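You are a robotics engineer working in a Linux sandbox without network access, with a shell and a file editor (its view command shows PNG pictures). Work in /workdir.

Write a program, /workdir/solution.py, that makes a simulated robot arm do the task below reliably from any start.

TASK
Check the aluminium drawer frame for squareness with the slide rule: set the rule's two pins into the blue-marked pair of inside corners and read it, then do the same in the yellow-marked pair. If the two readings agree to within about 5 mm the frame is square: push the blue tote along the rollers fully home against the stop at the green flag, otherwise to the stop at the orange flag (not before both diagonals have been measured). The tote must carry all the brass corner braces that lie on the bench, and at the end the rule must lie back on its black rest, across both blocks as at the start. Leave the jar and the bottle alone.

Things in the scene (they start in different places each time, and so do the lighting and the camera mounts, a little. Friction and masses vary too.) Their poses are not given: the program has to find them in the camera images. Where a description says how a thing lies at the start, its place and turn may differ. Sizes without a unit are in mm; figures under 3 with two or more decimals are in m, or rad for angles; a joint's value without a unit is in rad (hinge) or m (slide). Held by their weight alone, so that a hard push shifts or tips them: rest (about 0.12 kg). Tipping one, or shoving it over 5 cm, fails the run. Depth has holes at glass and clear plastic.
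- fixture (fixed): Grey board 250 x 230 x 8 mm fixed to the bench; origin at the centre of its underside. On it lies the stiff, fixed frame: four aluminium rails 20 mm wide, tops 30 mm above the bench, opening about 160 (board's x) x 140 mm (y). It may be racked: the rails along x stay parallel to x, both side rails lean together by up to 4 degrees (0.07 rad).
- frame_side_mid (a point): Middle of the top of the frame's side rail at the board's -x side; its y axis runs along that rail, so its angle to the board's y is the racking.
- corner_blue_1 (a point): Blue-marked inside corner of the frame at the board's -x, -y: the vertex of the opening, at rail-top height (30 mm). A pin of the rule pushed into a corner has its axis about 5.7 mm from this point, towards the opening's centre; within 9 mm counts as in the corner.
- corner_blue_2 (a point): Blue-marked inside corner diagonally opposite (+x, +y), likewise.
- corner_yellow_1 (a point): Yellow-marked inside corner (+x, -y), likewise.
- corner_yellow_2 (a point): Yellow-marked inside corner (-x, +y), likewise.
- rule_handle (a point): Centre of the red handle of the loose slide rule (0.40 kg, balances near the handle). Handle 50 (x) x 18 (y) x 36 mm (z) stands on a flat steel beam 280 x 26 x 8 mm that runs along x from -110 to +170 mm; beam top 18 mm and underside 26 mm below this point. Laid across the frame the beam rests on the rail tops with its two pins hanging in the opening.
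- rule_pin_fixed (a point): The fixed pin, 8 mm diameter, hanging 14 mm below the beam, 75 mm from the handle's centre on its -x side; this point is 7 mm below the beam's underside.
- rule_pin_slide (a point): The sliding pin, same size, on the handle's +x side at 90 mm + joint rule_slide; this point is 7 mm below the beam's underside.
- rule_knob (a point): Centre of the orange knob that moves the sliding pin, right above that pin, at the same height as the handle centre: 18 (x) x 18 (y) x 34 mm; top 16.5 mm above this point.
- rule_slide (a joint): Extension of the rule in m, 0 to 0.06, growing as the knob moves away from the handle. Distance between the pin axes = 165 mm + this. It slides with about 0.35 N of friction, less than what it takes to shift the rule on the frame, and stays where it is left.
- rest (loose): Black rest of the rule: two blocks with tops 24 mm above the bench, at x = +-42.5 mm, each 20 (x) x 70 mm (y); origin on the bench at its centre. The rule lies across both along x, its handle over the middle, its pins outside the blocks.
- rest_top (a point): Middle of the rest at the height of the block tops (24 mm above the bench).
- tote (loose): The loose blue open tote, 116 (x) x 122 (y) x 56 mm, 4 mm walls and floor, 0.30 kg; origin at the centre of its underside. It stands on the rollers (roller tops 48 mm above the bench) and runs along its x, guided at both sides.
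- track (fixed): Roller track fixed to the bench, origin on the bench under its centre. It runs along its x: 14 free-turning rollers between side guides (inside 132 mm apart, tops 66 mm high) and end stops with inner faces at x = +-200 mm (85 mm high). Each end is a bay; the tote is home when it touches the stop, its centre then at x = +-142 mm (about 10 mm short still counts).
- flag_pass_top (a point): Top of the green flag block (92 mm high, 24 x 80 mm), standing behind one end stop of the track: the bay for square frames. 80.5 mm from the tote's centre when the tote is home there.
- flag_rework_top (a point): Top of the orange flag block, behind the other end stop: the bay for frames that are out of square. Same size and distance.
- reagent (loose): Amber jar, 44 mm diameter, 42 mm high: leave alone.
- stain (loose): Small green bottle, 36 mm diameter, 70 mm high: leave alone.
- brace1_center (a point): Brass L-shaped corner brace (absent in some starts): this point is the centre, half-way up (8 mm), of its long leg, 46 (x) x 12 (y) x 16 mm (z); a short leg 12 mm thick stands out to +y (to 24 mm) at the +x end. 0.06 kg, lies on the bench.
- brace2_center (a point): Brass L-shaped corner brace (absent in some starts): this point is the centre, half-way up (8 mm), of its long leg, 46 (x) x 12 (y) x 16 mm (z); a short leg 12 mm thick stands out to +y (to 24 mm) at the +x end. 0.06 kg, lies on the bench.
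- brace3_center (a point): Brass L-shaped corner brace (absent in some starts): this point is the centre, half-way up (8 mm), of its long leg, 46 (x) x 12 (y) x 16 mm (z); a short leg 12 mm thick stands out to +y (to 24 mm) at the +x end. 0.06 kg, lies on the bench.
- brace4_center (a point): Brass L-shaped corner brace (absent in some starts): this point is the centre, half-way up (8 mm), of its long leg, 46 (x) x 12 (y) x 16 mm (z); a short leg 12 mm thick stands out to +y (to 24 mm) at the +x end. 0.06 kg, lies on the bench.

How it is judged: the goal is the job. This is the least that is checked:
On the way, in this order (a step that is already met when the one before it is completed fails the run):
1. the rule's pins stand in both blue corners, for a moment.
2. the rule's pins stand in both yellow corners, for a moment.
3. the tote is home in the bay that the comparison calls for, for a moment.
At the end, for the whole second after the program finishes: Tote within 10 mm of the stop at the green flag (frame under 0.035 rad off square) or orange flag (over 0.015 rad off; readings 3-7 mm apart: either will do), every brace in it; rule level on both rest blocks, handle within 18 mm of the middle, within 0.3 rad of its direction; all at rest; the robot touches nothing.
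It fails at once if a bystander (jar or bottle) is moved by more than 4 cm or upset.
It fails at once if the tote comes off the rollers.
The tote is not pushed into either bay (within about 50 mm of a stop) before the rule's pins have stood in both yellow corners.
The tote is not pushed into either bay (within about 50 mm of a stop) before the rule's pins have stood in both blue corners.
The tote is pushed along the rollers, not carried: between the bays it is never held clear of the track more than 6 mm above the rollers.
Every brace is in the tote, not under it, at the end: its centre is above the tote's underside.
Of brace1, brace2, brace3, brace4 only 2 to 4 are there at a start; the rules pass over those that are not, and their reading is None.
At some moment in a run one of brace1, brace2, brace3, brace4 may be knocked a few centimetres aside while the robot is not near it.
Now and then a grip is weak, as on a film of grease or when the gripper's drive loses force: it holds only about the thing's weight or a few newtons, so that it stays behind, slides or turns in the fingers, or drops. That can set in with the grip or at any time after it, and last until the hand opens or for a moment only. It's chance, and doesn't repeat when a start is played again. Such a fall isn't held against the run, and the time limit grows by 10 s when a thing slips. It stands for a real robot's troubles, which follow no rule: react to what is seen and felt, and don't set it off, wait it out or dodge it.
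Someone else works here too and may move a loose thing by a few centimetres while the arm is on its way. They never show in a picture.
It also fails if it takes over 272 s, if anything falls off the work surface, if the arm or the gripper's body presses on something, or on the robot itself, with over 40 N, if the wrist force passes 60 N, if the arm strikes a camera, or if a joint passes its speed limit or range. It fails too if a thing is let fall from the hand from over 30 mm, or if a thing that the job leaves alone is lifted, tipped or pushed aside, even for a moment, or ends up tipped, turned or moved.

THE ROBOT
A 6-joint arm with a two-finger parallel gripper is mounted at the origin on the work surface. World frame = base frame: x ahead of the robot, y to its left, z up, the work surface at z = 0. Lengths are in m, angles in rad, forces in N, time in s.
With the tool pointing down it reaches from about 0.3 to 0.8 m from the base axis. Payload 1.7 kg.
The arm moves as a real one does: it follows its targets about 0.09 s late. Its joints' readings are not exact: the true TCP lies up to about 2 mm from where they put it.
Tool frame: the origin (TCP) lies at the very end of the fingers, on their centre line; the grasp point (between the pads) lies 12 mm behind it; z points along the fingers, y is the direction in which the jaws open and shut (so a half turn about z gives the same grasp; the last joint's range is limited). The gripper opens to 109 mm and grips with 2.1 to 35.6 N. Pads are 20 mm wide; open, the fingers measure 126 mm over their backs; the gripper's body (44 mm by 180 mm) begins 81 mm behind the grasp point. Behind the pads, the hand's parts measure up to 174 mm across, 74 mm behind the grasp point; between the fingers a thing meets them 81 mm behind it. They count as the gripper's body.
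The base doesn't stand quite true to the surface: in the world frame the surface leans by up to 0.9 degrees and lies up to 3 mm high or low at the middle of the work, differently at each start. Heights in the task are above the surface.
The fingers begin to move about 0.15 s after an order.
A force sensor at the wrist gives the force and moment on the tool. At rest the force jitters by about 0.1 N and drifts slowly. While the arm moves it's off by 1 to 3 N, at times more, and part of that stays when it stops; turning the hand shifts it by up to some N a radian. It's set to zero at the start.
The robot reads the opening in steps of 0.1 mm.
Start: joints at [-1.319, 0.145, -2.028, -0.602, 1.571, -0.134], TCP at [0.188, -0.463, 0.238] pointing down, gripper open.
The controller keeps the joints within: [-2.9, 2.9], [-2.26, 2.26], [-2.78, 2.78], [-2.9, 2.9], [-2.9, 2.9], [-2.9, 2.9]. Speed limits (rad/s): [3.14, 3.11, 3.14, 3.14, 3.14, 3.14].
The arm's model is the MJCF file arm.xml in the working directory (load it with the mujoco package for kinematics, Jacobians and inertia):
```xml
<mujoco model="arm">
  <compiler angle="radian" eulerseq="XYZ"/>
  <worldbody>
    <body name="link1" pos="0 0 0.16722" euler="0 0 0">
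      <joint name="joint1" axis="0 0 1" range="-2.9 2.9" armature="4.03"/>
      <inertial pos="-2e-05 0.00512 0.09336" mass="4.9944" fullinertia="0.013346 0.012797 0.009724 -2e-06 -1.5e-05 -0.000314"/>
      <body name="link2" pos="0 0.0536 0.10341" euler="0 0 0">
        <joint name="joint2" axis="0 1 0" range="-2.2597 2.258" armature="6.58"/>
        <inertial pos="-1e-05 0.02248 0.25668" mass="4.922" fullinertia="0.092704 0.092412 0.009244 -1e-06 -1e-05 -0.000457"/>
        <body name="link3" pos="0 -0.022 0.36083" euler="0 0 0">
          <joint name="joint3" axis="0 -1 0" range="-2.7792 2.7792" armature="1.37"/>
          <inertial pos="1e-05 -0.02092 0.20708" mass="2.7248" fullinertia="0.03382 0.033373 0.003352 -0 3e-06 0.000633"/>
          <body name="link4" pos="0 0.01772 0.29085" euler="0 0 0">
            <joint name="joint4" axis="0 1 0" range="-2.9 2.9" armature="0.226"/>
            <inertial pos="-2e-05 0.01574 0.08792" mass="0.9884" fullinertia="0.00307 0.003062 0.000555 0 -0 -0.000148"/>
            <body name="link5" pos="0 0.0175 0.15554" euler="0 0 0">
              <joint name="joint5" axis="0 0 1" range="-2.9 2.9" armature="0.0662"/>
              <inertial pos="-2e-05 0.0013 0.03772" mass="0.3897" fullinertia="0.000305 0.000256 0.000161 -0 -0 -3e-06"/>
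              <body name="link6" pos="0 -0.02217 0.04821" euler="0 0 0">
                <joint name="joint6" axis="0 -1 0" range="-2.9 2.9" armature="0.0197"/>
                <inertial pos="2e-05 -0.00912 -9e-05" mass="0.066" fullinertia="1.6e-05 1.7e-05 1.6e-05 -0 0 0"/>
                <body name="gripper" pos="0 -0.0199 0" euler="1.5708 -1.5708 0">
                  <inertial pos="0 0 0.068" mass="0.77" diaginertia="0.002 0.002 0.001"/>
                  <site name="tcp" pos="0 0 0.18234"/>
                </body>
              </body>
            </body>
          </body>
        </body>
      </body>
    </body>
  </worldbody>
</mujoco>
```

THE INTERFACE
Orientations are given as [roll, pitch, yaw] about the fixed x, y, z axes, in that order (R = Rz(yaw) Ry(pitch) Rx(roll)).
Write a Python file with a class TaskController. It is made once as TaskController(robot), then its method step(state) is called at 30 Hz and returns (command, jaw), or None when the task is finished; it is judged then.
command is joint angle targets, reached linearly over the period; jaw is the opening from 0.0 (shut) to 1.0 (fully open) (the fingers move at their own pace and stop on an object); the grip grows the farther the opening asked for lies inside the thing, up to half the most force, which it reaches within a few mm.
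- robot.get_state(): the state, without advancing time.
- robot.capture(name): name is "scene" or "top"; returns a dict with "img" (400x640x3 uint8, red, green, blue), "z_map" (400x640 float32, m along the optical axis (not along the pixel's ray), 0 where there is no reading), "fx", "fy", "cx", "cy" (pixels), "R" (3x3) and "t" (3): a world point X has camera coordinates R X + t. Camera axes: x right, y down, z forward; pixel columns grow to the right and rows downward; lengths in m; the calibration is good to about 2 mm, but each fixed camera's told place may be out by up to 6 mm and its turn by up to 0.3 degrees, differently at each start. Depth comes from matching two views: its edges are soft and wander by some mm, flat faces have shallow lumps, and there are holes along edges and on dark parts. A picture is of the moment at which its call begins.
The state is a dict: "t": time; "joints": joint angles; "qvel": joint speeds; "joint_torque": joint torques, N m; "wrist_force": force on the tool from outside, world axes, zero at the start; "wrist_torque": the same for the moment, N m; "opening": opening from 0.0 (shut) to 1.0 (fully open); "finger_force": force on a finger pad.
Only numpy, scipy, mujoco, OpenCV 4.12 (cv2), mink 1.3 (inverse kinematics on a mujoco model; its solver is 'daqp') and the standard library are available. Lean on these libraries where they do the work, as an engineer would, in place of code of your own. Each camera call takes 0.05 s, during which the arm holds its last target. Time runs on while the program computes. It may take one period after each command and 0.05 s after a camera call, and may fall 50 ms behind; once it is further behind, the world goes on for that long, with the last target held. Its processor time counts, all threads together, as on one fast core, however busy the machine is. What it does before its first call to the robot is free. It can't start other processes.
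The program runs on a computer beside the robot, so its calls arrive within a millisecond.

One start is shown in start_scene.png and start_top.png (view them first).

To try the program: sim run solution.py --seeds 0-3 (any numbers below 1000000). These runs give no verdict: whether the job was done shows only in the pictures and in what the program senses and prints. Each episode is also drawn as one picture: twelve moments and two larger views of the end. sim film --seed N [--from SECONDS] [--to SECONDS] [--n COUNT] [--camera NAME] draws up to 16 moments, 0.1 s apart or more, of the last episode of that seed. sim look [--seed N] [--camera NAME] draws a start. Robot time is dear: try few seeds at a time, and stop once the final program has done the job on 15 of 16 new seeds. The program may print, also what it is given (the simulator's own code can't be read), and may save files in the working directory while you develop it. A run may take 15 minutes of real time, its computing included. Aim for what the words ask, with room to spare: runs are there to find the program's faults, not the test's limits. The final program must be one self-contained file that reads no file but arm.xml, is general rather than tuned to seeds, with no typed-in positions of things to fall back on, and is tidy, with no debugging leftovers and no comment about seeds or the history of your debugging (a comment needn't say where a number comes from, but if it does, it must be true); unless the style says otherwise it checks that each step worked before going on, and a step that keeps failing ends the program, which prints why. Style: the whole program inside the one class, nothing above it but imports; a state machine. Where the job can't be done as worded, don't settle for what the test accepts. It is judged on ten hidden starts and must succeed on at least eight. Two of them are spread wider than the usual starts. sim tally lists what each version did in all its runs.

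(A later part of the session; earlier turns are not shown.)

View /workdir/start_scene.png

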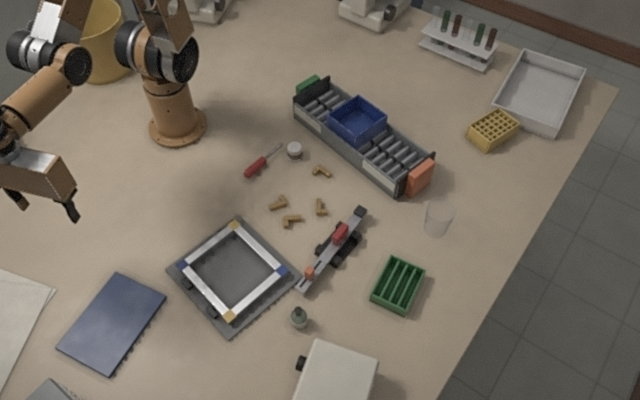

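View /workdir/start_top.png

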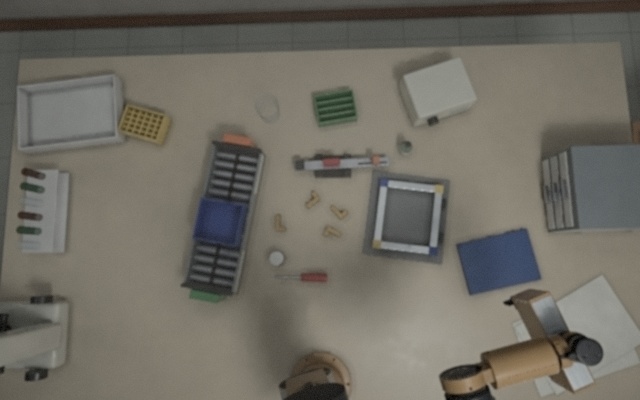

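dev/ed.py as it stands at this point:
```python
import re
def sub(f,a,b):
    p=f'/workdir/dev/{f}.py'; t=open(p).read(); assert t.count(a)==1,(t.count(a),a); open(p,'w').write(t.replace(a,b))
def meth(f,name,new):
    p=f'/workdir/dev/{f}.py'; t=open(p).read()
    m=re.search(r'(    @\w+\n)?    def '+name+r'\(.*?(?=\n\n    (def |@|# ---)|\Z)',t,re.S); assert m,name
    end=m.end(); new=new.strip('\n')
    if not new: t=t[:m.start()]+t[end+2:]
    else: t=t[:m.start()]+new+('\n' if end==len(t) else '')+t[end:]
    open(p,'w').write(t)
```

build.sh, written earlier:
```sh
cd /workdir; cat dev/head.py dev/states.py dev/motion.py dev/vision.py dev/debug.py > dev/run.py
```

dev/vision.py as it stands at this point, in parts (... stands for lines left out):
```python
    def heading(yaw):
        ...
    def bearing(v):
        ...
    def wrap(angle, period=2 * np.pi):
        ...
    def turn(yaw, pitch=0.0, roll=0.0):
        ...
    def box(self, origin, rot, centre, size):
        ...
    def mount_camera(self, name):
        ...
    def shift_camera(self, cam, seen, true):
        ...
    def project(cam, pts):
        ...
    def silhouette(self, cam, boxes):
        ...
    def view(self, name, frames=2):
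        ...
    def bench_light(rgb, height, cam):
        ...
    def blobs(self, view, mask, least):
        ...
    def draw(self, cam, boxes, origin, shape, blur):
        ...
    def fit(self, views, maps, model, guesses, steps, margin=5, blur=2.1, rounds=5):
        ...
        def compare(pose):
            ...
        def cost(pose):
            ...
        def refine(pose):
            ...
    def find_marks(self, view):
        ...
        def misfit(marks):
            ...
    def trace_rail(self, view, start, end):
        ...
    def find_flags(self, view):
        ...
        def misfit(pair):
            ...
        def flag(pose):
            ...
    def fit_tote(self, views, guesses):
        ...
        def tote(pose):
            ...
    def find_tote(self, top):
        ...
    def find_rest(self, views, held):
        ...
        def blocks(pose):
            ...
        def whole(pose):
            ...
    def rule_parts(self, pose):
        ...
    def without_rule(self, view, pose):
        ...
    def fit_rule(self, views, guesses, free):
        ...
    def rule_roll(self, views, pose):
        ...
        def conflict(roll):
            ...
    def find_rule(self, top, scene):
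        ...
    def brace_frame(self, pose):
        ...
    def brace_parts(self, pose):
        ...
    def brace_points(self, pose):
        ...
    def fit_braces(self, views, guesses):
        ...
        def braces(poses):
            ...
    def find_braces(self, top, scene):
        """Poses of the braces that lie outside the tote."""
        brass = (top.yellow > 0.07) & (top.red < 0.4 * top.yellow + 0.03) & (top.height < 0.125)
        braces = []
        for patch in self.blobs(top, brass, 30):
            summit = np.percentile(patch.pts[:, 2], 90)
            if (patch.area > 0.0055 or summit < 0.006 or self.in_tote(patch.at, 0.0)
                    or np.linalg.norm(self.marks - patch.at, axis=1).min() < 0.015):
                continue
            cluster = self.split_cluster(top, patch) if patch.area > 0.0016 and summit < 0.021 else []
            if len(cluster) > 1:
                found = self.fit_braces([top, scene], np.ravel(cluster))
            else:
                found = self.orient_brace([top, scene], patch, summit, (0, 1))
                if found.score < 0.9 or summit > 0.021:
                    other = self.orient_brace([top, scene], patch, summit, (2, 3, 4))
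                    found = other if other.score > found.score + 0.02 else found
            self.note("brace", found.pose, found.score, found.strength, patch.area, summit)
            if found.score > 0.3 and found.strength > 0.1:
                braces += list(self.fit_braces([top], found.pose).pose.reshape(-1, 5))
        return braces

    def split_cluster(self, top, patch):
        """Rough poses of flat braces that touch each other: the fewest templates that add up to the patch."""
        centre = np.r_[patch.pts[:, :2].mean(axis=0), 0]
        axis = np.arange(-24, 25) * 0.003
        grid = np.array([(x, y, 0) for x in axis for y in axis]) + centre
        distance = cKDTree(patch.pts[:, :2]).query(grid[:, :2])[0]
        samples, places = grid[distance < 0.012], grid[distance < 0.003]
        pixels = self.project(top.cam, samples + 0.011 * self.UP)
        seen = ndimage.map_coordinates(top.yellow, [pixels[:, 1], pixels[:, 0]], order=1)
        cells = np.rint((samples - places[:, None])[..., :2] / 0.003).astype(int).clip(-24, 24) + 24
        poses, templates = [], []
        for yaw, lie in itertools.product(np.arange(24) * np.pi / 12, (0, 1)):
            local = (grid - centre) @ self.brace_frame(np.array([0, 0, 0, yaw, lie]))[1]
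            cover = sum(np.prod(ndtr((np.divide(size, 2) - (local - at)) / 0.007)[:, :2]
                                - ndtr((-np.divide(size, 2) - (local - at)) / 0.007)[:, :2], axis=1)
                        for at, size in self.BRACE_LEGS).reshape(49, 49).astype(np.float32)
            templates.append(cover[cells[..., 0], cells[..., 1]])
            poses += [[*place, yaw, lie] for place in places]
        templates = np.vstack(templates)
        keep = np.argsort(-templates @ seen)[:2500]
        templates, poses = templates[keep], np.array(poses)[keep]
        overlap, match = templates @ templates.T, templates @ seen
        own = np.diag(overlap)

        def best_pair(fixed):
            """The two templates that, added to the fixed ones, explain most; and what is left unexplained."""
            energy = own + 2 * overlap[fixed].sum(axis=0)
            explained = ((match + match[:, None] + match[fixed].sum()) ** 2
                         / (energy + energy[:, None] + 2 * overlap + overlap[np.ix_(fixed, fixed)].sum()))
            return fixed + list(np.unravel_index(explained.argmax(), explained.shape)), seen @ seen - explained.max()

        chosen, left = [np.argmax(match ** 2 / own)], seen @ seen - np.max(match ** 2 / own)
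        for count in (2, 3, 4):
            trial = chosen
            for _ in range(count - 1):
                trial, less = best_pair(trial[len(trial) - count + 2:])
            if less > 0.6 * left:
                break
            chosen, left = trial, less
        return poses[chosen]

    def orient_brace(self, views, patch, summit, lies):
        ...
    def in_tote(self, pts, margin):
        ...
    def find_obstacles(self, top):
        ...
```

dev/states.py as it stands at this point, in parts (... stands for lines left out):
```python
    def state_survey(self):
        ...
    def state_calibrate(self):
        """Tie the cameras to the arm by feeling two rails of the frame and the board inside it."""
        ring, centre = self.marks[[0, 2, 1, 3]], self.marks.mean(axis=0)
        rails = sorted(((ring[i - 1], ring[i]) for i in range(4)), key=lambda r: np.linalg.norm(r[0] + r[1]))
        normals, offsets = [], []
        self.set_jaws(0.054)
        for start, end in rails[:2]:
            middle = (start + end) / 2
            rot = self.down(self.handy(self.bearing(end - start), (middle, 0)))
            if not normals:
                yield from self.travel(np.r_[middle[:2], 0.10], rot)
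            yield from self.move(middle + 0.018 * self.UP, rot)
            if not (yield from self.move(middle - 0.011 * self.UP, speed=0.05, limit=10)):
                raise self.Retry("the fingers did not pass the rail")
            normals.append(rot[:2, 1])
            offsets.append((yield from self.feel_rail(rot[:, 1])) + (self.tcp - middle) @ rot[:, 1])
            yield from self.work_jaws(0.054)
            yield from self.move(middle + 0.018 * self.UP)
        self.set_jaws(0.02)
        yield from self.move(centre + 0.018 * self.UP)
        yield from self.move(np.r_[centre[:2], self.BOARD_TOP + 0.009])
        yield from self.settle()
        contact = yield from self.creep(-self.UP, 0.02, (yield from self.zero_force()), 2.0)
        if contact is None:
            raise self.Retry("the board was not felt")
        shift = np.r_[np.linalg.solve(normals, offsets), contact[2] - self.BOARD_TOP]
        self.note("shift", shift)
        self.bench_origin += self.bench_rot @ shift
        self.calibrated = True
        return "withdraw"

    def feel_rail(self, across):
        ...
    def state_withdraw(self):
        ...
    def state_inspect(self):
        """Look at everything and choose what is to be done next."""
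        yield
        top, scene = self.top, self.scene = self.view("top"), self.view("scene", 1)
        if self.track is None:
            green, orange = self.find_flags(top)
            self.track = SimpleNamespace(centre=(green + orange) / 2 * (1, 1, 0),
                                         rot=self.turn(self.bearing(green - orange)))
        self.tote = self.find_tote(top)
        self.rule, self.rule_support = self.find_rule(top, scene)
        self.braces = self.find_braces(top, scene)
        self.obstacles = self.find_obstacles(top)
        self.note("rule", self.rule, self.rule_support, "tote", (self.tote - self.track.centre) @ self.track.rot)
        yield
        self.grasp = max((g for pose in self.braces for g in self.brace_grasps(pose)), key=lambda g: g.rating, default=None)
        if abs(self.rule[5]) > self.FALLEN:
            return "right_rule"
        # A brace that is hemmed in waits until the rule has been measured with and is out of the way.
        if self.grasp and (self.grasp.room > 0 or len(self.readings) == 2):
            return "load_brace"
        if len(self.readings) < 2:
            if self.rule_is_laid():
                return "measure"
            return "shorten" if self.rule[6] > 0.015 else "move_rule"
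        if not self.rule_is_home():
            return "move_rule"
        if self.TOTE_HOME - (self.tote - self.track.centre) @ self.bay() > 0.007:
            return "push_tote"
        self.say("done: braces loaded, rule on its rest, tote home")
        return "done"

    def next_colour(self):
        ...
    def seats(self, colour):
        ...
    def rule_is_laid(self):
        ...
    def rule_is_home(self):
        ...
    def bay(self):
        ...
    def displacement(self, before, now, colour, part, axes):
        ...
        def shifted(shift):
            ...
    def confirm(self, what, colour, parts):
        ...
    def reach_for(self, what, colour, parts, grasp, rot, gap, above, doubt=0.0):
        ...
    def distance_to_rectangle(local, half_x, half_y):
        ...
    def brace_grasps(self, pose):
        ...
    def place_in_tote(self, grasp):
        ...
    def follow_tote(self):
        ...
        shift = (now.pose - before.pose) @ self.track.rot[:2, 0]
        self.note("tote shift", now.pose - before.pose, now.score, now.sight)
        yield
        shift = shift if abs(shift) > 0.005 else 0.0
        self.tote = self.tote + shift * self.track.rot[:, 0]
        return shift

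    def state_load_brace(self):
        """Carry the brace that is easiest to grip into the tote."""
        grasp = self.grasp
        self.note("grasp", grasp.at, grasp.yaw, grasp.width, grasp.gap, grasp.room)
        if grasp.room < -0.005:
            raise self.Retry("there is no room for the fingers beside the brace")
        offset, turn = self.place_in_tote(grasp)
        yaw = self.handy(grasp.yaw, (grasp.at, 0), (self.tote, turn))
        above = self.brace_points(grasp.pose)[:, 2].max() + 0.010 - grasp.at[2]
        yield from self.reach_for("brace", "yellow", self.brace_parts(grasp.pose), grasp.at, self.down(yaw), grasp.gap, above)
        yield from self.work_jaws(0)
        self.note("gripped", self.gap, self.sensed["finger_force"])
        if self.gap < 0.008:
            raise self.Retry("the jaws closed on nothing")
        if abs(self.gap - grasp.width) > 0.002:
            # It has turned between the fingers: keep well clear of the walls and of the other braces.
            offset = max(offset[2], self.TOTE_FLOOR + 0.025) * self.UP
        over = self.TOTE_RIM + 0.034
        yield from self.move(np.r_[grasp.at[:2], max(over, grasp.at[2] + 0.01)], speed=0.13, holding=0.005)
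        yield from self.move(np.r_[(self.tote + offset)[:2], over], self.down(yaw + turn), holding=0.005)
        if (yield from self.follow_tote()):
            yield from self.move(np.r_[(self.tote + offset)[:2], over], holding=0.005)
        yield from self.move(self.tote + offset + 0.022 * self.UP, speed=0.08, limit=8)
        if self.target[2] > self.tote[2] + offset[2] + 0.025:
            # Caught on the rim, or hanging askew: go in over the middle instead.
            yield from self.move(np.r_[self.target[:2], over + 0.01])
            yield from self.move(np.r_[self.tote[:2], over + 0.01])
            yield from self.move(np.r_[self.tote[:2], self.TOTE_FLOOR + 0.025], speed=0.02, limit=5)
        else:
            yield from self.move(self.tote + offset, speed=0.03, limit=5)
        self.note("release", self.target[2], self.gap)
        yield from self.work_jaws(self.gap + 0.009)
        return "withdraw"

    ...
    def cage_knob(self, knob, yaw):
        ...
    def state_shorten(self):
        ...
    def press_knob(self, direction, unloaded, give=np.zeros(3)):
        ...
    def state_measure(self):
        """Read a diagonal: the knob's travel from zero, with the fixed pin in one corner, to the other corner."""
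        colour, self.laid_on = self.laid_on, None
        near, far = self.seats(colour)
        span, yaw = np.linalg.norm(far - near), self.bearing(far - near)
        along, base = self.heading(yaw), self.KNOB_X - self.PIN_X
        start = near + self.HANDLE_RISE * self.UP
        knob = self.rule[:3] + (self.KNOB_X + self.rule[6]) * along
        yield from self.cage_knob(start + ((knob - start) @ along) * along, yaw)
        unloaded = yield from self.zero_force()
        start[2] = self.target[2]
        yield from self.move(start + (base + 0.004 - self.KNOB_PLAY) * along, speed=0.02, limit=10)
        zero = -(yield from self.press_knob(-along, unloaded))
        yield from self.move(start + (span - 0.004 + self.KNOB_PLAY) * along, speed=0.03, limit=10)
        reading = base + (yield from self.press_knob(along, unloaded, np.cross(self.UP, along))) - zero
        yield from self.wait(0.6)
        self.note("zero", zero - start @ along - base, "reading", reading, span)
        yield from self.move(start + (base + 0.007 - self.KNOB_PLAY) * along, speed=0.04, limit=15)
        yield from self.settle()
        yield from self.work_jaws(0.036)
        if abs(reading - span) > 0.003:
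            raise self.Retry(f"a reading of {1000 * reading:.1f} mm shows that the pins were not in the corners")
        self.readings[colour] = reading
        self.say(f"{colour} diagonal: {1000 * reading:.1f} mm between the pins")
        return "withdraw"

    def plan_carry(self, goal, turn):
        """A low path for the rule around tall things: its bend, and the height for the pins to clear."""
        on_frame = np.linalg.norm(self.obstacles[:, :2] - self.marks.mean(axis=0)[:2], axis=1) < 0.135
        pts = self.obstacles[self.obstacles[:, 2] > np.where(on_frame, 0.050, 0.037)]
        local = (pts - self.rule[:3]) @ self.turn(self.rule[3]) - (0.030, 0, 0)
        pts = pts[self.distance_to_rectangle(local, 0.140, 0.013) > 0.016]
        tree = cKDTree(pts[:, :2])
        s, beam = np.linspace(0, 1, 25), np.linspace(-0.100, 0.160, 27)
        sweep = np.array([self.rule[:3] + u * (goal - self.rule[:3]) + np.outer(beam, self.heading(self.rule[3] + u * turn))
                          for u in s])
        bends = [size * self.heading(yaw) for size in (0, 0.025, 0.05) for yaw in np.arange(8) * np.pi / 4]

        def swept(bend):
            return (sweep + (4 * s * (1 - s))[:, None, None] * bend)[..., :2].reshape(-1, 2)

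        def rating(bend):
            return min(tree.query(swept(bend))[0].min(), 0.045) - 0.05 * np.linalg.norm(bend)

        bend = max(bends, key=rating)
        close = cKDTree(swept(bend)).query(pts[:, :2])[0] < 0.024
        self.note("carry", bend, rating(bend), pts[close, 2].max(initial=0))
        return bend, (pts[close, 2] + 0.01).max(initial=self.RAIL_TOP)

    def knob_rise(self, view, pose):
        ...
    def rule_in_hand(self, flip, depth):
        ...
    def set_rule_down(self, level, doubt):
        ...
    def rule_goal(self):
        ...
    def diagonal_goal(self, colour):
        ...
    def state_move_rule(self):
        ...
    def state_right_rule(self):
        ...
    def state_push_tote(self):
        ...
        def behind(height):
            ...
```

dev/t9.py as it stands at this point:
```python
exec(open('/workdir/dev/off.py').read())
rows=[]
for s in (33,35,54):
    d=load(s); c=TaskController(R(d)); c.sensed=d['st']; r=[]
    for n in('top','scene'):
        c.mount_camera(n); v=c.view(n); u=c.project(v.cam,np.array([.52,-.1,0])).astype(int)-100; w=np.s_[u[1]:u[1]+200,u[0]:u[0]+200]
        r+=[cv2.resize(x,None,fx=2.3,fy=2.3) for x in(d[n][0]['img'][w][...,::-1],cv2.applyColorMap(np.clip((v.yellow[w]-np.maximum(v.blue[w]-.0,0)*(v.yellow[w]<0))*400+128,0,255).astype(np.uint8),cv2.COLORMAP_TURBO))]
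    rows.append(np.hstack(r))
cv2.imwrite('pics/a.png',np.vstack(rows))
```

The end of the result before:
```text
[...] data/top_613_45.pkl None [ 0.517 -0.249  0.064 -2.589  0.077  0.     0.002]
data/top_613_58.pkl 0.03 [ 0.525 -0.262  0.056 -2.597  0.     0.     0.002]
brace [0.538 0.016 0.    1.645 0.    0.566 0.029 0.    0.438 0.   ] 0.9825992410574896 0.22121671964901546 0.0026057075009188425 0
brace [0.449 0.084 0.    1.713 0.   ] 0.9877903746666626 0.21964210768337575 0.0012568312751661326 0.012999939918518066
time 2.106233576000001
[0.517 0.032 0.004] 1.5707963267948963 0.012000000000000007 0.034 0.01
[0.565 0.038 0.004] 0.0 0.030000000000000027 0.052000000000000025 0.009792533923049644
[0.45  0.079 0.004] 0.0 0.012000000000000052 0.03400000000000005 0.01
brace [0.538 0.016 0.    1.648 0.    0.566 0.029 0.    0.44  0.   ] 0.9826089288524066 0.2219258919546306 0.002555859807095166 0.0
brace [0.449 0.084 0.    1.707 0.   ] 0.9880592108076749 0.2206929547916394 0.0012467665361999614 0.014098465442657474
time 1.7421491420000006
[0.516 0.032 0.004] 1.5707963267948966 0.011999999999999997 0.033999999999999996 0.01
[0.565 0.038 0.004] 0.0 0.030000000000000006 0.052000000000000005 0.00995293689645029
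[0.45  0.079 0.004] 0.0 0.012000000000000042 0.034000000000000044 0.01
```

```bash
cd /workdir; python - <<'E'
import sys; sys.path.insert(0,'dev')
from ed import *
sub('vision','''            cluster = self.split_cluster(top, patch) if patch.area > 0.0016 and summit < 0.021 else []
            if len(cluster) > 1:
                found = self.fit_braces([top, scene], np.ravel(cluster))
            else:
                found = self.orient_brace([top, scene], patch, summit, (0, 1))
                if found.score < 0.9 or summit > 0.021:
                    other = self.orient_brace([top, scene], patch, summit, (2, 3, 4))
                    found = other if other.score > found.score + 0.02 else found
''','''            found = self.orient_brace([top, scene], patch, summit, (0, 1))
            crowded = found.score < 0.9 and patch.area > 0.0013 and summit < 0.023
            cluster = self.split_cluster(top, patch) if crowded else []
            if len(cluster) > 1:
                found = self.fit_braces([top, scene], np.ravel(cluster))
            elif summit > 0.017 and found.score < 0.95:
                standing = self.orient_brace([top, scene], patch, summit, (2, 3, 4))
                found = standing if standing.score > found.score + 0.02 else found
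''')
sub('states','if abs(reading - span) > 0.003:','if not -0.003 < reading - span < 0.0045:')
E
cat > dev/t10.py <<'E'
exec(open('/workdir/dev/off.py').read())
np.set_printoptions(precision=0); rng=np.random.default_rng(1); bad=0;n=0
for s in range(56):
    c=start(s); r0=c.rule.copy(); rest=c.find_rest([c.top,c.scene],c.rule)
    o=c.obstacles; l=(o-r0[:3])@c.turn(r0[3])-(.03,0,0); o=o[c.distance_to_rectangle(l,.14,.013)>.008]
    onf=np.linalg.norm(o[:,:2]-c.marks.mean(0)[:2],axis=1)<.135; o=o[(o[:,2]>.037)&~onf]
    def clr(p,y): return c.distance_to_rectangle((o-np.r_[p[:2],0])@c.turn(y)-(.03,0,0),.14,.013).min()*1e3
    c.rule[6]=.007; out=[clr(r0,r0[3]),clr(rest,rest[2])]; H=[]; c.obstacles=o
    for g,y in(c.diagonal_goal('blue'),c.diagonal_goal('yellow'),(np.r_[rest[:2],.05],rest[2])):
        b,h=c.plan_carry(g,c.wrap(y-c.rule[3])); H+=[np.linalg.norm(b)*1e3,h*1e3]; c.rule[:3]=g; c.rule[3]=y; out.append(clr(g,y))
    P=[p for p in c.blobs(c.top,(c.top.yellow>.07)&(c.top.red<.4*c.top.yellow+.03),30) if np.linalg.norm(c.marks-p.at,axis=1).min()>.015 and p.at[2]<.02]
    single=len(c.split_cluster(c.top,P[0]))
    # move one brace's picture up against another
    A,B=c.braces[:2]; d=c.heading(rng.uniform(0,6.28)); pa=c.brace_points(A); B2=B.copy()
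    for t in np.arange(.07,0,-.001):
        B2[:2]=(A[:3]+d*t)[:2]
        if cKDTree(pa[:,:2]).query(c.brace_points(B2)[:,:2])[0].min()<.002: break
    m=lambda b: cv2.dilate(c.silhouette(c.top.cam,c.brace_parts(b)[0]).astype(np.uint8),np.ones((11,11)))
    sh=c.project(c.top.cam,B2[:3]+.01*c.UP)-c.project(c.top.cam,B[:3]+.01*c.UP)
    Y=c.top.yellow*m(A)+cv2.warpAffine(c.top.yellow*m(B),np.float32([[1,0,sh[0]],[0,1,sh[1]]]),(640,400))
    rays=c.top.cam.rays@c.top.cam.rot; pts=c.top.cam.eye+rays*((.011-c.top.cam.eye[2])/rays[...,2:])
    v=SimpleNamespace(**{**vars(c.top),'yellow':Y,'pts':pts,'height':pts[...,2]}); p=max(c.blobs(v,Y>.07,30),key=lambda b:b.area)
    cl=c.split_cluster(v,p); f=c.fit_braces([v],np.ravel(cl)).pose.reshape(-1,5)
    err=max(min(cKDTree(c.brace_points(q)[:,:2]).query(c.brace_points(b)[:,:2])[0].max() for q in f) for b in(A,B2))*1e3
    print(s,np.array(out),np.array(H),'single',single,'pair',len(cl),'err %.0f area %d'%(err,p.area*1e6))
E
python dev/t10.py
```

```text
0 [ 28.  27.  78. 118.  27.] [ 0. 30.  0. 30.  0. 30.] single 3 pair 2 err 1 area 2614
1 [ 67.  62. 149.  43.  62.] [ 0. 30.  0. 30. 50. 30.] single 2 pair 2 err 1 area 2347
2 [ 81.  82. 104. 121.  82.] [ 0. 30.  0. 30.  0. 30.] single 3 pair 2 err 2 area 2611
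3 [ 46.  40. 130.  64.  40.] [ 0. 30.  0. 30. 50. 30.] single 2 pair 2 err 2 area 2407
4 [  8.  12. 129.  49.  12.] [ 0. 30.  0. 30.  0. 30.] single 3 pair 2 err 1 area 2338
5 [41. 44. 89. 89. 44.] [ 0. 30.  0. 30. 25. 30.] single 2 pair 2 err 2 area 2369
6 [57. 52. 90. 90. 52.] [ 0. 30.  0. 30. 50. 30.] single 2 pair 2 err 1 area 1803
7 [  8.   9. 127. 100.   9.] [50. 30.  0. 30. 25. 80.] single 2 pair 2 err 1 area 2538
8 [ 43.  39. 160.  72.  39.] [ 0. 30.  0. 30. 25. 30.] single 2 pair 2 err 2 area 2441
9 [95. 91. 70. 93. 91.] [ 0. 30.  0. 30.  0. 30.] single 1 pair 2 err 1 area 2182
10 [ 77.  79. 101.  72.  79.] [ 0. 30.  0. 30. 25. 30.] single 3 pair 2 err 1 area 2392
11 [38. 41. 93. 95. 41.] [25. 30.  0. 30. 50. 30.] single 1 pair 2 err 1 area 2254
12 [ 38.  45. 105.  94.  45.] [ 0. 30.  0. 30. 50. 30.] single 2 pair 2 err 1 area 2483
13 [40. 48. 93. 63. 48.] [50. 30.  0. 30. 50. 30.] single 2 pair 2 err 0 area 2397
14 [ 66.  72. 130.  40.  72.] [ 0. 30.  0. 30. 50. 30.] single 2 pair 2 err 1 area 2618
15 [ 83.  75. 177. 134.  75.] [ 0. 30.  0. 30.  0. 30.] single 1 pair 2 err 1 area 2488
16 [  8.   4.  91. 106.   4.] [ 0. 30.  0. 30.  0. 48.] single 2 pair 2 err 1 area 2542
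17 [ 82.  76. 120.  96.  76.] [ 0. 30.  0. 30.  0. 30.] single 1 pair 2 err 0 area 2220
18 [ 66.  58.  90. 113.  58.] [ 0. 30.  0. 30. 50. 30.] single 2 pair 2 err 1 area 2379
19 [ 69.  77.  85. 144.  77.] [ 0. 30.  0. 30.  0. 30.] single 2 pair 2 err 1 area 2366
20 [ 78.  75. 195.  57.  75.] [ 0. 30.  0. 30.  0. 30.] single 2 pair 2 err 1 area 2398
21 [50. 50. 95. 72. 50.] [25. 30.  0. 30. 50. 30.] single 1 pair 2 err 1 area 2508
22 [ 66.  68. 115.  93.  68.] [ 0. 30.  0. 30. 25. 30.] single 2 pair 2 err 1 area 2912
23 [ 85.  82. 114. 108.  82.] [ 0. 30.  0. 30.  0. 30.] single 2 pair 2 err 1 area 2331
24 [ 59.  58.  89. 100.  58.] [ 0. 30.  0. 30. 50. 30.] single 1 pair 2 err 3 area 2185
25 [ 51.  53. 108.  86.  53.] [ 0. 30.  0. 30.  0. 30.] single 3 pair 2 err 2 area 2464
26 [ 42.  47. 140.  58.  47.] [ 0. 30.  0. 30. 25. 30.] single 1 pair 2 err 0 area 2083
27 [ 64.  56. 132.  90.  56.] [ 0. 30.  0. 30.  0. 30.] single 1 pair 2 err 1 area 2746
28 [ 64.  68.  98. 113.  68.] [ 0. 30.  0. 30.  0. 30.] single 1 pair 2 err 1 area 2189
29 [ 37.  47. 117. 140.  47.] [ 0. 30.  0. 30.  0. 30.] single 2 pair 2 err 2 area 2679
30 [47. 51. 89. 78. 51.] [25. 30.  0. 30. 50. 30.] single 2 pair 2 err 1 area 2348
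31 [ 53.  52. 111.  58.  52.] [25. 30.  0. 30. 50. 30.] single 3 pair 2 err 1 area 2424
32 [60. 58. 94. 74. 58.] [ 0. 30.  0. 30. 50. 30.] single 2 pair 2 err 0 area 2394
33 [ 76.  79. 123.  78.  79.] [ 0. 30.  0. 30. 25. 30.] single 1 pair 2 err 1 area 2402
34 [ 47.  53. 100. 102.  53.] [25. 30.  0. 30. 50. 30.] single 1 pair 2 err 1 area 2289
35 [ 61.  54. 137.  81.  54.] [ 0. 30.  0. 30.  0. 30.] single 1 pair 2 err 1 area 1910
36 [ 37.  33. 114.  98.  33.] [50. 30.  0. 30. 50. 30.] single 1 pair 2 err 1 area 2439
37 [ 46.  55. 112.  53.  55.] [ 0. 30.  0. 30. 50. 30.] single 1 pair 2 err 1 area 1855
38 [68. 67. 99. 82. 67.] [ 0. 30.  0. 30. 50. 30.] single 1 pair 2 err 1 area 2277
39 [ 55.  59. 105. 102.  59.] [ 0. 30.  0. 30. 50. 30.] single 3 pair 2 err 0 area 2573
40 [ 40.  36. 112. 162.  36.] [ 0. 30.  0. 30.  0. 30.] single 2 pair 2 err 1 area 2186
41 [ 86.  93. 141.  36.  93.] [ 0. 30.  0. 30. 25. 30.] single 2 pair 2 err 1 area 2300
42 [35. 40. 80. 78. 40.] [ 0. 30.  0. 30.  0. 30.] single 1 pair 2 err 1 area 2198
43 [ 57.  59. 146.  75.  59.] [ 0. 30.  0. 30. 25. 30.] single 2 pair 2 err 1 area 2256
44 [ 41.  40. 133.  60.  40.] [50. 30.  0. 30. 50. 30.] single 1 pair 2 err 1 area 2188
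45 [ 95.  96. 106.  76.  96.] [ 0. 30.  0. 30. 25. 30.] single 2 pair 2 err 3 area 2309
46 [ 73.  70. 141.  42.  70.] [ 0. 30.  0. 30. 25. 30.] single 2 pair 2 err 1 area 2471
47 [82. 87. 74. 97. 87.] [ 0. 30.  0. 30. 25. 30.] single 1 pair 2 err 1 area 2658
48 [ 51.  45. 116.  58.  45.] [ 0. 30.  0. 30. 50. 30.] single 2 pair 2 err 2 area 2390
49 [ 67.  64. 122.  54.  64.] [ 0. 30.  0. 30. 25. 30.] single 2 pair 2 err 2 area 2254
50 [ 66.  73. 101.  69.  73.] [ 0. 30.  0. 30. 25. 30.] single 2 pair 2 err 1 area 2323
51 [66. 64. 78. 98. 64.] [ 0. 30.  0. 30. 50. 30.] single 1 pair 2 err 1 area 2262
52 [ 73.  81. 119.  88.  81.] [ 0. 30.  0. 30.  0. 30.] single 2 pair 2 err 1 area 2364
53 [ 44.  50. 139.  62.  50.] [50. 30.  0. 30. 50. 30.] single 2 pair 2 err 1 area 2536
54 [ 43.  48.  75. 113.  48.] [ 0. 30.  0. 30. 50. 30.] single 1 pair 2 err 1 area 1689
55 [ 48.  33. 117. 122.  33.] [ 0. 30.  0. 30. 25. 30.] single 2 pair 2 err 1 area 2568
```

```bash
cd /workdir; python - <<'E'
import sys; sys.path.insert(0,'dev')
from ed import *
sub('vision','''        own = np.diag(overlap)
''','''        own = np.diag(overlap)
        apart = overlap < 0.55 * np.sqrt(own * own[:, None])
''')
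sub('vision','''            return fixed + list(''','''            free = apart[fixed].all(axis=0)
            explained *= apart & free & free[:, None]
            return fixed + list(''')
sub('states','.min(), 0.045) -','.min(), 0.042) -')
E
python dev/t10.py | awk '{print $(NF-6),$(NF-4),$(NF-2)}' | sort | uniq -c
cat > dev/t11.py <<'E'
exec(open('/workdir/dev/off.py').read())
np.set_printoptions(precision=3)
for s in (4,7,16):
    c=start(s); r0=c.rule; l=(c.obstacles-r0[:3]*(1,1,0))@c.turn(r0[3]); d=c.distance_to_rectangle(l-(.03,0,0),.14,.013)
    print(s,l[(d>.008)&(d<.03)&(l[:,2]>.037)][:12])
E
python dev/t11.py
```

```text
      5 1 2 0
     41 1 2 1
      8 1 2 2
      2 1 2 3
4 [[0.009 0.022 0.039]
 [0.012 0.021 0.042]
 [0.018 0.021 0.042]
 [0.021 0.022 0.039]]
7 [[-0.005  0.021  0.039]
 [ 0.01   0.022  0.038]
 [-0.014 -0.028  0.07 ]
 [-0.011 -0.028  0.07 ]
 [-0.008 -0.028  0.07 ]
 [-0.005 -0.028  0.07 ]
 [-0.014 -0.031  0.07 ]
 [-0.011 -0.031  0.07 ]
 [-0.008 -0.031  0.07 ]
 [-0.005 -0.031  0.07 ]
 [-0.014 -0.034  0.07 ]
 [-0.011 -0.034  0.07 ]]
16 [[-0.011  0.021  0.038]]
```

```bash
cd /workdir; python - <<'E'
import sys; sys.path.insert(0,'dev')
from ed import *
sub('states','''        on_frame = np.linalg.norm(self.obstacles[:, :2] - self.marks.mean(axis=0)[:2], axis=1) < 0.135
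        pts = self.obstacles[self.obstacles[:, 2] > np.where(on_frame, 0.050, 0.037)]
''','''        pts = self.obstacles[self.obstacles[:, 2] > 0.037]
        for place, radius in ((self.marks.mean(axis=0), 0.13), (self.rest, 0.065), (self.rule, 0.05)):
            pts = pts[np.linalg.norm(pts[:, :2] - place[:2], axis=1) > radius]
''')
sub('states','''        yield from self.work_jaws(self.gap + 0.009)
''','''        if self.gap < 0.005:
            raise self.Retry("the brace slipped out of the fingers")
        yield from self.work_jaws(self.gap + 0.009)
        self.say(f"brace put in the tote, {len(self.braces) - 1} more seen outside it")
''')
sub('states','''        self.calibrated = True
''','''        self.calibrated = True
''')
E
cat >> dev/build.sh <<'E'
cat dev/head.py dev/states.py dev/motion.py dev/vision.py | grep -v -e 'self\.note(' -e 'self\.dump(' > solution.py; python -m py_compile solution.py
E
cat > dev/x4.py <<'E'

    _move=move
    done_drops=()
    def move(self,pos,rot=None,speed=.2,limit=None,holding=0.,bend=np.zeros(3)):
        g=self._move(pos,rot,speed,limit,holding,bend); n=0; k=int(abs(self.marks[0,0])*1e3)
        kind=None
        if limit==14 and len(self.readings)==[2,2,1,0][k%4]: kind,when='rule',[22,34,28,24][k%4]
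        if self.state=='load_brace' and holding and rot is not None: kind,when='brace',[14,17,20,23][k//4%4]
        while True:
            try: next(g)
            except StopIteration as e: return e.value
            n+=1
            if kind and kind not in self.done_drops:
                if n==when: self.note('DROP',kind,self.tcp); self.set_jaws(self.gap+.004)
                if n==when+9: self.set_jaws(0); self.done_drops+=(kind,)
            yield
E
sh dev/build.sh; cat dev/run.py dev/x4.py > dev/exp.py; time sim run dev/exp.py --seeds 7,9,21,36 > dev/o4.txt; grep -E 'seed [0-9]+|peaks|PEAK|FAST|WALL|s\] |DROP|set down|Traceback|Error|line | brace \[|grasp|rule raw|release' dev/o4.txt | cut -c1-170
```

```text
seed 7: ran (168.37 s, 4.38 s of it while the program computed)
  peaks (forces smoothed over 0.04 s; joint_speed as a share of its limit): {'wrist_N': 12.7, 'joint_speed': 0.65}; upsets: ['brace2 knocked at 33.3 s']
        18.3 rule raw [ 0.671  -0.0614  0.0508 -1.5916  0.0124  0.      0.021 ] 0.9797
        18.3 brace [0.4773 0.1083 0.     4.2437 0.    ] 0.9912 0.2280 0.0013 0.0148
        18.3 brace [ 0.4632 -0.0446  0.      4.5437  0.    ] 0.9936 0.2230 0.0012 0.0146
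        18.8 grasp [ 0.4642 -0.0399  0.004 ] 4.5500 0.0120 0.0340 0.0100
        24.5 DROP brace [ 0.4661 -0.0189  0.1384]
    [ 25.1 s] load_brace: the thing slipped out of the fingers
        26.5 rule raw [ 0.6712 -0.0616  0.0505 -1.5856  0.0085  0.      0.021 ] 0.9791
        26.5 brace [0.4684 0.0705 0.     4.0322 0.     0.4795 0.1149 0.     4.4757 0.    ] 0.9927 0.2351 0.0026 0.0153
        27.4 grasp [0.4803 0.1194 0.004 ] 4.4788 0.0120 0.0340 0.0100
        35.3 release 0.0590 0.0119
    [ 35.7 s] brace put in the tote, 1 more seen outside it
        38.0 rule raw [ 0.6713 -0.0616  0.0499 -1.5859 -0.0001  0.      0.0211] 0.9814
        38.0 brace [0.4186 0.0472 0.     4.0623 0.    ] 0.9919 0.2232 0.0012 0.0112
        38.5 grasp [0.4213 0.0509 0.004 ] 4.0518 0.0120 0.0340 0.0100
        46.6 release 0.0590 0.0119
    [ 47.0 s] brace put in the tote, 0 more seen outside it
        49.3 rule raw [ 0.6713 -0.0616  0.0501 -1.5881  0.0082  0.      0.021 ] 0.9795
        57.4 rule raw [ 0.6712 -0.0615  0.0504 -1.5997  0.003   0.      0.0059] 0.9796
        67.8 set down -0.0008 [-0.6557  0.2185  4.0878]
        70.4 rule raw [ 0.4771 -0.2563  0.0538 -2.5253  0.0112  0.      0.0072] 0.9916
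    [ 84.9 s] blue diagonal: 204.4 mm between the pins
        86.6 rule raw [ 0.484  -0.2516  0.0547 -2.5523  0.0094  0.      0.0063] 0.9911
        97.1 set down -0.0001 [-0.5889  0.7286  4.0341]
        99.4 rule raw [ 0.4513 -0.255   0.0564 -0.8381  0.0138  0.      0.0087] 0.9935
    [113.9 s] yellow diagonal: 198.9 mm between the pins
       116.1 rule raw [ 0.4451 -0.2474  0.0558 -0.8419  0.0045  0.      0.0083] 0.9925
       122.3 DROP rule [ 0.5015 -0.185   0.0684]
    [122.9 s] move_rule: the thing slipped out of the fingers
       138.6 set down -0.0024 [-0.5623  0.7578  4.6367]
       141.2 rule raw [ 0.4506 -0.2566  0.0564 -0.8439  0.0113  0.      0.0081] 0.9934
       151.5 set down 0.0004 [-1.1454  0.2792  4.1995]
       154.4 rule raw [ 0.6725 -0.0638  0.051  -1.5231  0.0172  0.      0.0064] 0.9840
    [154.8 s] readings 5.5 mm apart: tote to the orange flag
       166.5 rule raw [ 0.6727 -0.0639  0.0508 -1.526   0.0134  0.      0.0063] 0.9842
    [166.9 s] done: braces loaded, rule on its rest, tote home
    WALL 608 s, captures 75 in 103 s
seed 9: ran (142.96 s, 3.59 s of it while the program computed)
  peaks (forces smoothed over 0.04 s; joint_speed as a share of its limit): {'wrist_N': 18.73, 'joint_speed': 0.66}; upsets: ['brace1 was moved 22 mm at 19.6 s', 'brace4 
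        15.8 PEAK calibrate 21.0203 5.2500
        18.3 rule raw [ 0.6259  0.0084  0.0497 -1.7495  0.0083  0.      0.0411] 0.9586
        18.3 brace [ 0.4677 -0.0119  0.      0.4715  0.    ] 0.9869 0.2608 0.0010 0.0119
        18.3 brace [0.4657 0.095  0.     3.4544 0.    ] 0.9280 0.2070 0.0011 0.0140
        18.9 grasp [0.4717 0.097  0.004 ] 3.4736 0.0120 0.0340 0.0100
        24.7 DROP brace [0.4778 0.153  0.1391]
    [ 25.2 s] load_brace: the thing slipped out of the fingers
        26.9 rule raw [ 0.626   0.0084  0.0497 -1.7513  0.0089  0.      0.0412] 0.9588
        26.9 brace [0.5126 0.2396 0.     2.6207 0.    ] 0.9836 0.2296 0.0012 0.0140
        26.9 brace [ 0.4492 -0.0225  0.      0.4938  0.    ] 0.9933 0.2747 0.0010 0.0105
        27.3 grasp [ 0.4444 -0.0255  0.004 ] 0.4886 0.0120 0.0340 0.0100
        35.5 release 0.0590 0.0119
    [ 35.9 s] brace put in the tote, 1 more seen outside it
        38.3 rule raw [ 0.6261  0.0084  0.0494 -1.751   0.0071  0.      0.0413] 0.9586
        38.3 brace [0.5124 0.2397 0.     2.6272 0.    ] 0.9843 0.2274 0.0012 0.0136
        38.7 grasp [0.5078 0.235  0.004 ] 4.7369 0.0548 0.0768 0.0100
    [ 40.7 s] load_brace: the brace has been moved
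        42.7 rule raw [ 0.6259  0.0084  0.0498 -1.7515  0.0059  0.      0.0411] 0.9590
        42.7 brace [0.4777 0.2527 0.     3.2648 0.    ] 0.9225 0.2155 0.0009 0.0199
        43.2 grasp [0.4612 0.23   0.004 ] 4.7626 0.0120 0.0340 0.0100
        50.9 release 0.0590 0.0118
    [ 51.3 s] brace put in the tote, 0 more seen outside it
        53.8 rule raw [ 0.6263  0.0084  0.0485 -1.7527  0.003   0.      0.0413] 0.9576
        61.2 rule raw [ 0.626   0.0087  0.0499 -1.7465  0.0143  0.      0.0079] 0.9548
        71.7 set down 0.0003 [-0.6963  0.2868  4.1982]
        74.4 rule raw [ 0.5287 -0.3062  0.0556 -2.295   0.012   0.      0.0086] 0.9818
    [ 89.9 s] blue diagonal: 198.7 mm between the pins
        91.8 rule raw [ 0.5351 -0.2988  0.0558 -2.2989  0.0137  0.      0.0079] 0.9850
       101.8 set down 0.0000 [-0.6776  0.4305  4.2808]
       104.2 rule raw [ 0.5037 -0.3072  0.0566 -0.6082  0.0063  0.      0.0084] 0.9885
    [119.1 s] yellow diagonal: 204.7 mm between the pins
       121.3 rule raw [ 0.4952 -0.3013  0.057  -0.6067 -0.0035  0.      0.0074] 0.9873
       127.2 DROP rule [ 0.5068 -0.2796  0.0672]
    [128.1 s] move_rule: the thing slipped out of the fingers
    [138.2 s] right_rule: the thing slipped out of the fingers
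    [141.3 s] giving up: the fallen rule lies where the hand cannot take it
    WALL 534 s, captures 68 in 95 s
seed 21: ran (206.44 s, 6.54 s of it while the program computed)
  peaks (forces smoothed over 0.04 s; joint_speed as a share of its limit): {'wrist_N': 28.39, 'joint_speed': 0.66}; upsets: ['brace3 knocked at 48.2 s']
        15.0 PEAK calibrate 31.4906 5.2667
        17.4 rule raw [ 0.6295 -0.0546  0.0494 -1.4264  0.0097  0.      0.0102] 0.9903
        17.4 brace [0.5017 0.0125 0.     1.3103 0.    ] 0.9549 0.2137 0.0012 0.0152
        17.4 brace [0.4709 0.0901 0.     5.1354 0.    ] 0.9048 0.2349 0.0013 0.0115
        17.8 grasp [0.4707 0.095  0.004 ] 5.1584 0.0120 0.0340 0.0100
        23.8 DROP brace [0.4753 0.126  0.1392]
    [ 24.4 s] load_brace: the thing slipped out of the fingers
        26.0 rule raw [ 0.6294 -0.0544  0.0494 -1.4242  0.0195  0.      0.0102] 0.9903
        26.0 brace [ 0.503   0.2322  0.     -0.0112  0.    ] 0.9710 0.2110 0.0013 0.0142
        26.0 brace [0.5015 0.0127 0.     1.3142 0.    ] 0.9929 0.2137 0.0012 0.0130
        26.5 grasp [0.5009 0.0084 0.004 ] 1.3159 0.0120 0.0340 0.0100
        34.8 release 0.0590 0.0119
    [ 35.2 s] brace put in the tote, 1 more seen outside it
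        37.5 rule raw [ 0.6296 -0.0546  0.0489 -1.4265  0.008   0.      0.0102] 0.9903
        37.5 brace [ 0.503   0.2323  0.     -0.01    0.    ] 0.9708 0.2111 0.0013 0.0139
        37.9 grasp [0.505  0.2295 0.004 ] 1.5721 0.0460 0.0680 0.0100
        46.5 release 0.0590 0.0458
    [ 46.9 s] brace put in the tote, 0 more seen outside it
        49.3 rule raw [ 0.6295 -0.0545  0.0491 -1.4278  0.0137  0.      0.0101] 0.9907
        59.1 set down 0.0007 [-0.5118  0.1672  4.1675]
        61.7 rule raw [ 0.4743 -0.238   0.0538 -2.574   0.0047  0.      0.0106] 0.9923
    [ 76.2 s] blue diagonal: 199.9 mm between the pins
        77.9 rule raw [ 0.4818 -0.233   0.0558 -2.5751  0.0202  0.      0.0069] 0.9927
        88.1 set down 0.0001 [-0.7353  0.1226  5.0164]
        90.4 rule raw [ 0.4507 -0.2339  0.0559 -0.8789  0.0004  0.      0.0074] 0.9936
    [105.4 s] yellow diagonal: 203.5 mm between the pins
       107.6 rule raw [ 0.443  -0.225   0.0567 -0.8737  0.0023  0.      0.0079] 0.9938
       113.3 DROP rule [ 0.4474 -0.2071  0.0667]
    [114.7 s] move_rule: the thing slipped out of the fingers
    [124.4 s] right_rule: the handle is not between the fingers
    [134.9 s] right_rule: the thing slipped out of the fingers
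    [142.4 s] right_rule: the fingers ran into something at the rule
       160.9 set down 0.0073 [-0.6959 -0.0995  4.0661]
       175.3 set down 0.0109 [0.5556 0.7902 7.591 ]
       178.8 rule raw [ 0.4433 -0.2368  0.0622 -0.9205 -0.0696  0.      0.0173] 0.9924
       191.4 set down -0.0012 [-0.652   0.1268  4.1249]
       194.1 rule raw [ 0.6623 -0.0462  0.051  -1.0083  0.0144  0.      0.0186] 0.9714
    [194.4 s] readings 3.7 mm apart: tote to the green flag
       204.5 rule raw [ 0.6622 -0.0461  0.0508 -1.0074  0.0112  0.      0.0191] 0.9649
    [204.9 s] done: braces loaded, rule on its rest, tote home
    WALL 775 s, captures 90 in 119 s
seed 36: ran (156.08 s, 3.43 s of it while the program computed)
  peaks (forces smoothed over 0.04 s; joint_speed as a share of its limit): {'wrist_N': 26.49, 'joint_speed': 0.66}; upsets: ['brace2 knocked at 55.5 s']
        15.9 PEAK calibrate 31.2562 5.7333
        18.2 rule raw [ 0.6728 -0.0453  0.0509 -1.6082  0.017   0.      0.0462] 0.9746
        18.2 brace [ 0.5611  0.0342  0.     -0.3477  0.    ] 0.9893 0.2308 0.0012 0.0127
        18.2 brace [0.4815 0.0251 0.     2.4104 0.    ] 0.9874 0.2170 0.0011 0.0126
        18.7 grasp [0.4842 0.0214 0.004 ] 2.3989 0.0120 0.0340 0.0100
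        24.4 DROP brace [0.4854 0.0501 0.1394]
    [ 25.0 s] load_brace: the thing slipped out of the fingers
        27.0 rule raw [ 0.6727 -0.0453  0.051  -1.6054  0.0205  0.      0.0459] 0.9742
        27.0 brace [ 0.5611  0.0342  0.     -0.347   0.    ] 0.9898 0.2307 0.0012 0.0147
        27.0 brace [0.504  0.1526 0.     1.0875 0.    ] 0.9699 0.2125 0.0012 0.0144
        27.4 grasp [0.5551 0.036  0.004 ] -0.3470 0.0120 0.0340 0.0100
        35.8 release 0.0590 0.0119
    [ 36.2 s] brace put in the tote, 1 more seen outside it
        38.4 rule raw [ 0.6729 -0.0454  0.0505 -1.6066  0.0165  0.      0.0459] 0.9738
        38.4 brace [0.5041 0.1526 0.     1.0806 0.    ] 0.9709 0.2115 0.0011 0.0140
        38.8 grasp [0.4925 0.1333 0.004 ] 1.0942 0.0120 0.0340 0.0100
        47.0 release 0.0590 0.0117
    [ 47.4 s] brace put in the tote, 0 more seen outside it
        49.8 rule raw [ 0.6729 -0.0453  0.0507 -1.6069  0.0149  0.      0.0459] 0.9742
        57.5 rule raw [ 0.6728 -0.0454  0.0507 -1.6065  0.0171  0.      0.0072] 0.9735
        68.2 set down -0.0008 [-0.8917 -0.0192  4.2949]
        70.8 rule raw [ 0.4664 -0.2421  0.0546 -2.4474 -0.0012  0.      0.0072] 0.9884
    [ 85.2 s] blue diagonal: 199.1 mm between the pins
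        86.9 rule raw [ 0.4739 -0.2363  0.0534 -2.4495 -0.011   0.      0.0067] 0.9898
        93.5 DROP rule [ 0.4659 -0.2383  0.0659]
        96.0 set down 0.0113 [ 0.2149 -0.2877  3.891 ]
        96.5 PEAK move_rule 23.8469 95.8833
        98.3 rule raw [ 0.439  -0.2363  0.0562 -0.7528  0.0049  0.      0.0072] 0.9856
    [100.4 s] measure: the rule has been moved
       101.8 rule raw [ 0.4393 -0.2367  0.0552 -0.7518 -0.0106  0.      0.0069] 0.9856
       109.5 set down -0.0000 [-0.9179  0.3346  4.5416]
       111.8 rule raw [ 0.4433 -0.2408  0.0564 -0.7453  0.0093  0.      0.0073] 0.9865
    [126.9 s] yellow diagonal: 204.3 mm between the pins
       129.1 rule raw [ 0.435  -0.2326  0.0559 -0.7501  0.0021  0.      0.0077] 0.9876
       139.8 set down 0.0014 [-0.4303  0.3981  4.301 ]
       142.8 rule raw [ 0.6724 -0.0524  0.0495 -1.6415  0.0092  0.      0.0066] 0.9709
    [143.2 s] readings 5.2 mm apart: tote to the orange flag
       154.2 rule raw [ 0.6721 -0.0523  0.0506 -1.6333  0.0197  0.      0.0065] 0.9716
    [154.5 s] done: braces loaded, rule on its rest, tote home
    WALL 608 s, captures 75 in 105 s
seed 7 drawn, picture: /workdir/pics/film_80_7.png
seed 9 drawn, picture: /workdir/pics/film_80_9.png
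seed 21 drawn, picture: /workdir/pics/film_80_21.png
seed 36 drawn, picture: /workdir/pics/film_80_36.png

real	13m15.050s
user	0m0.117s
sys	0m0.026s
```

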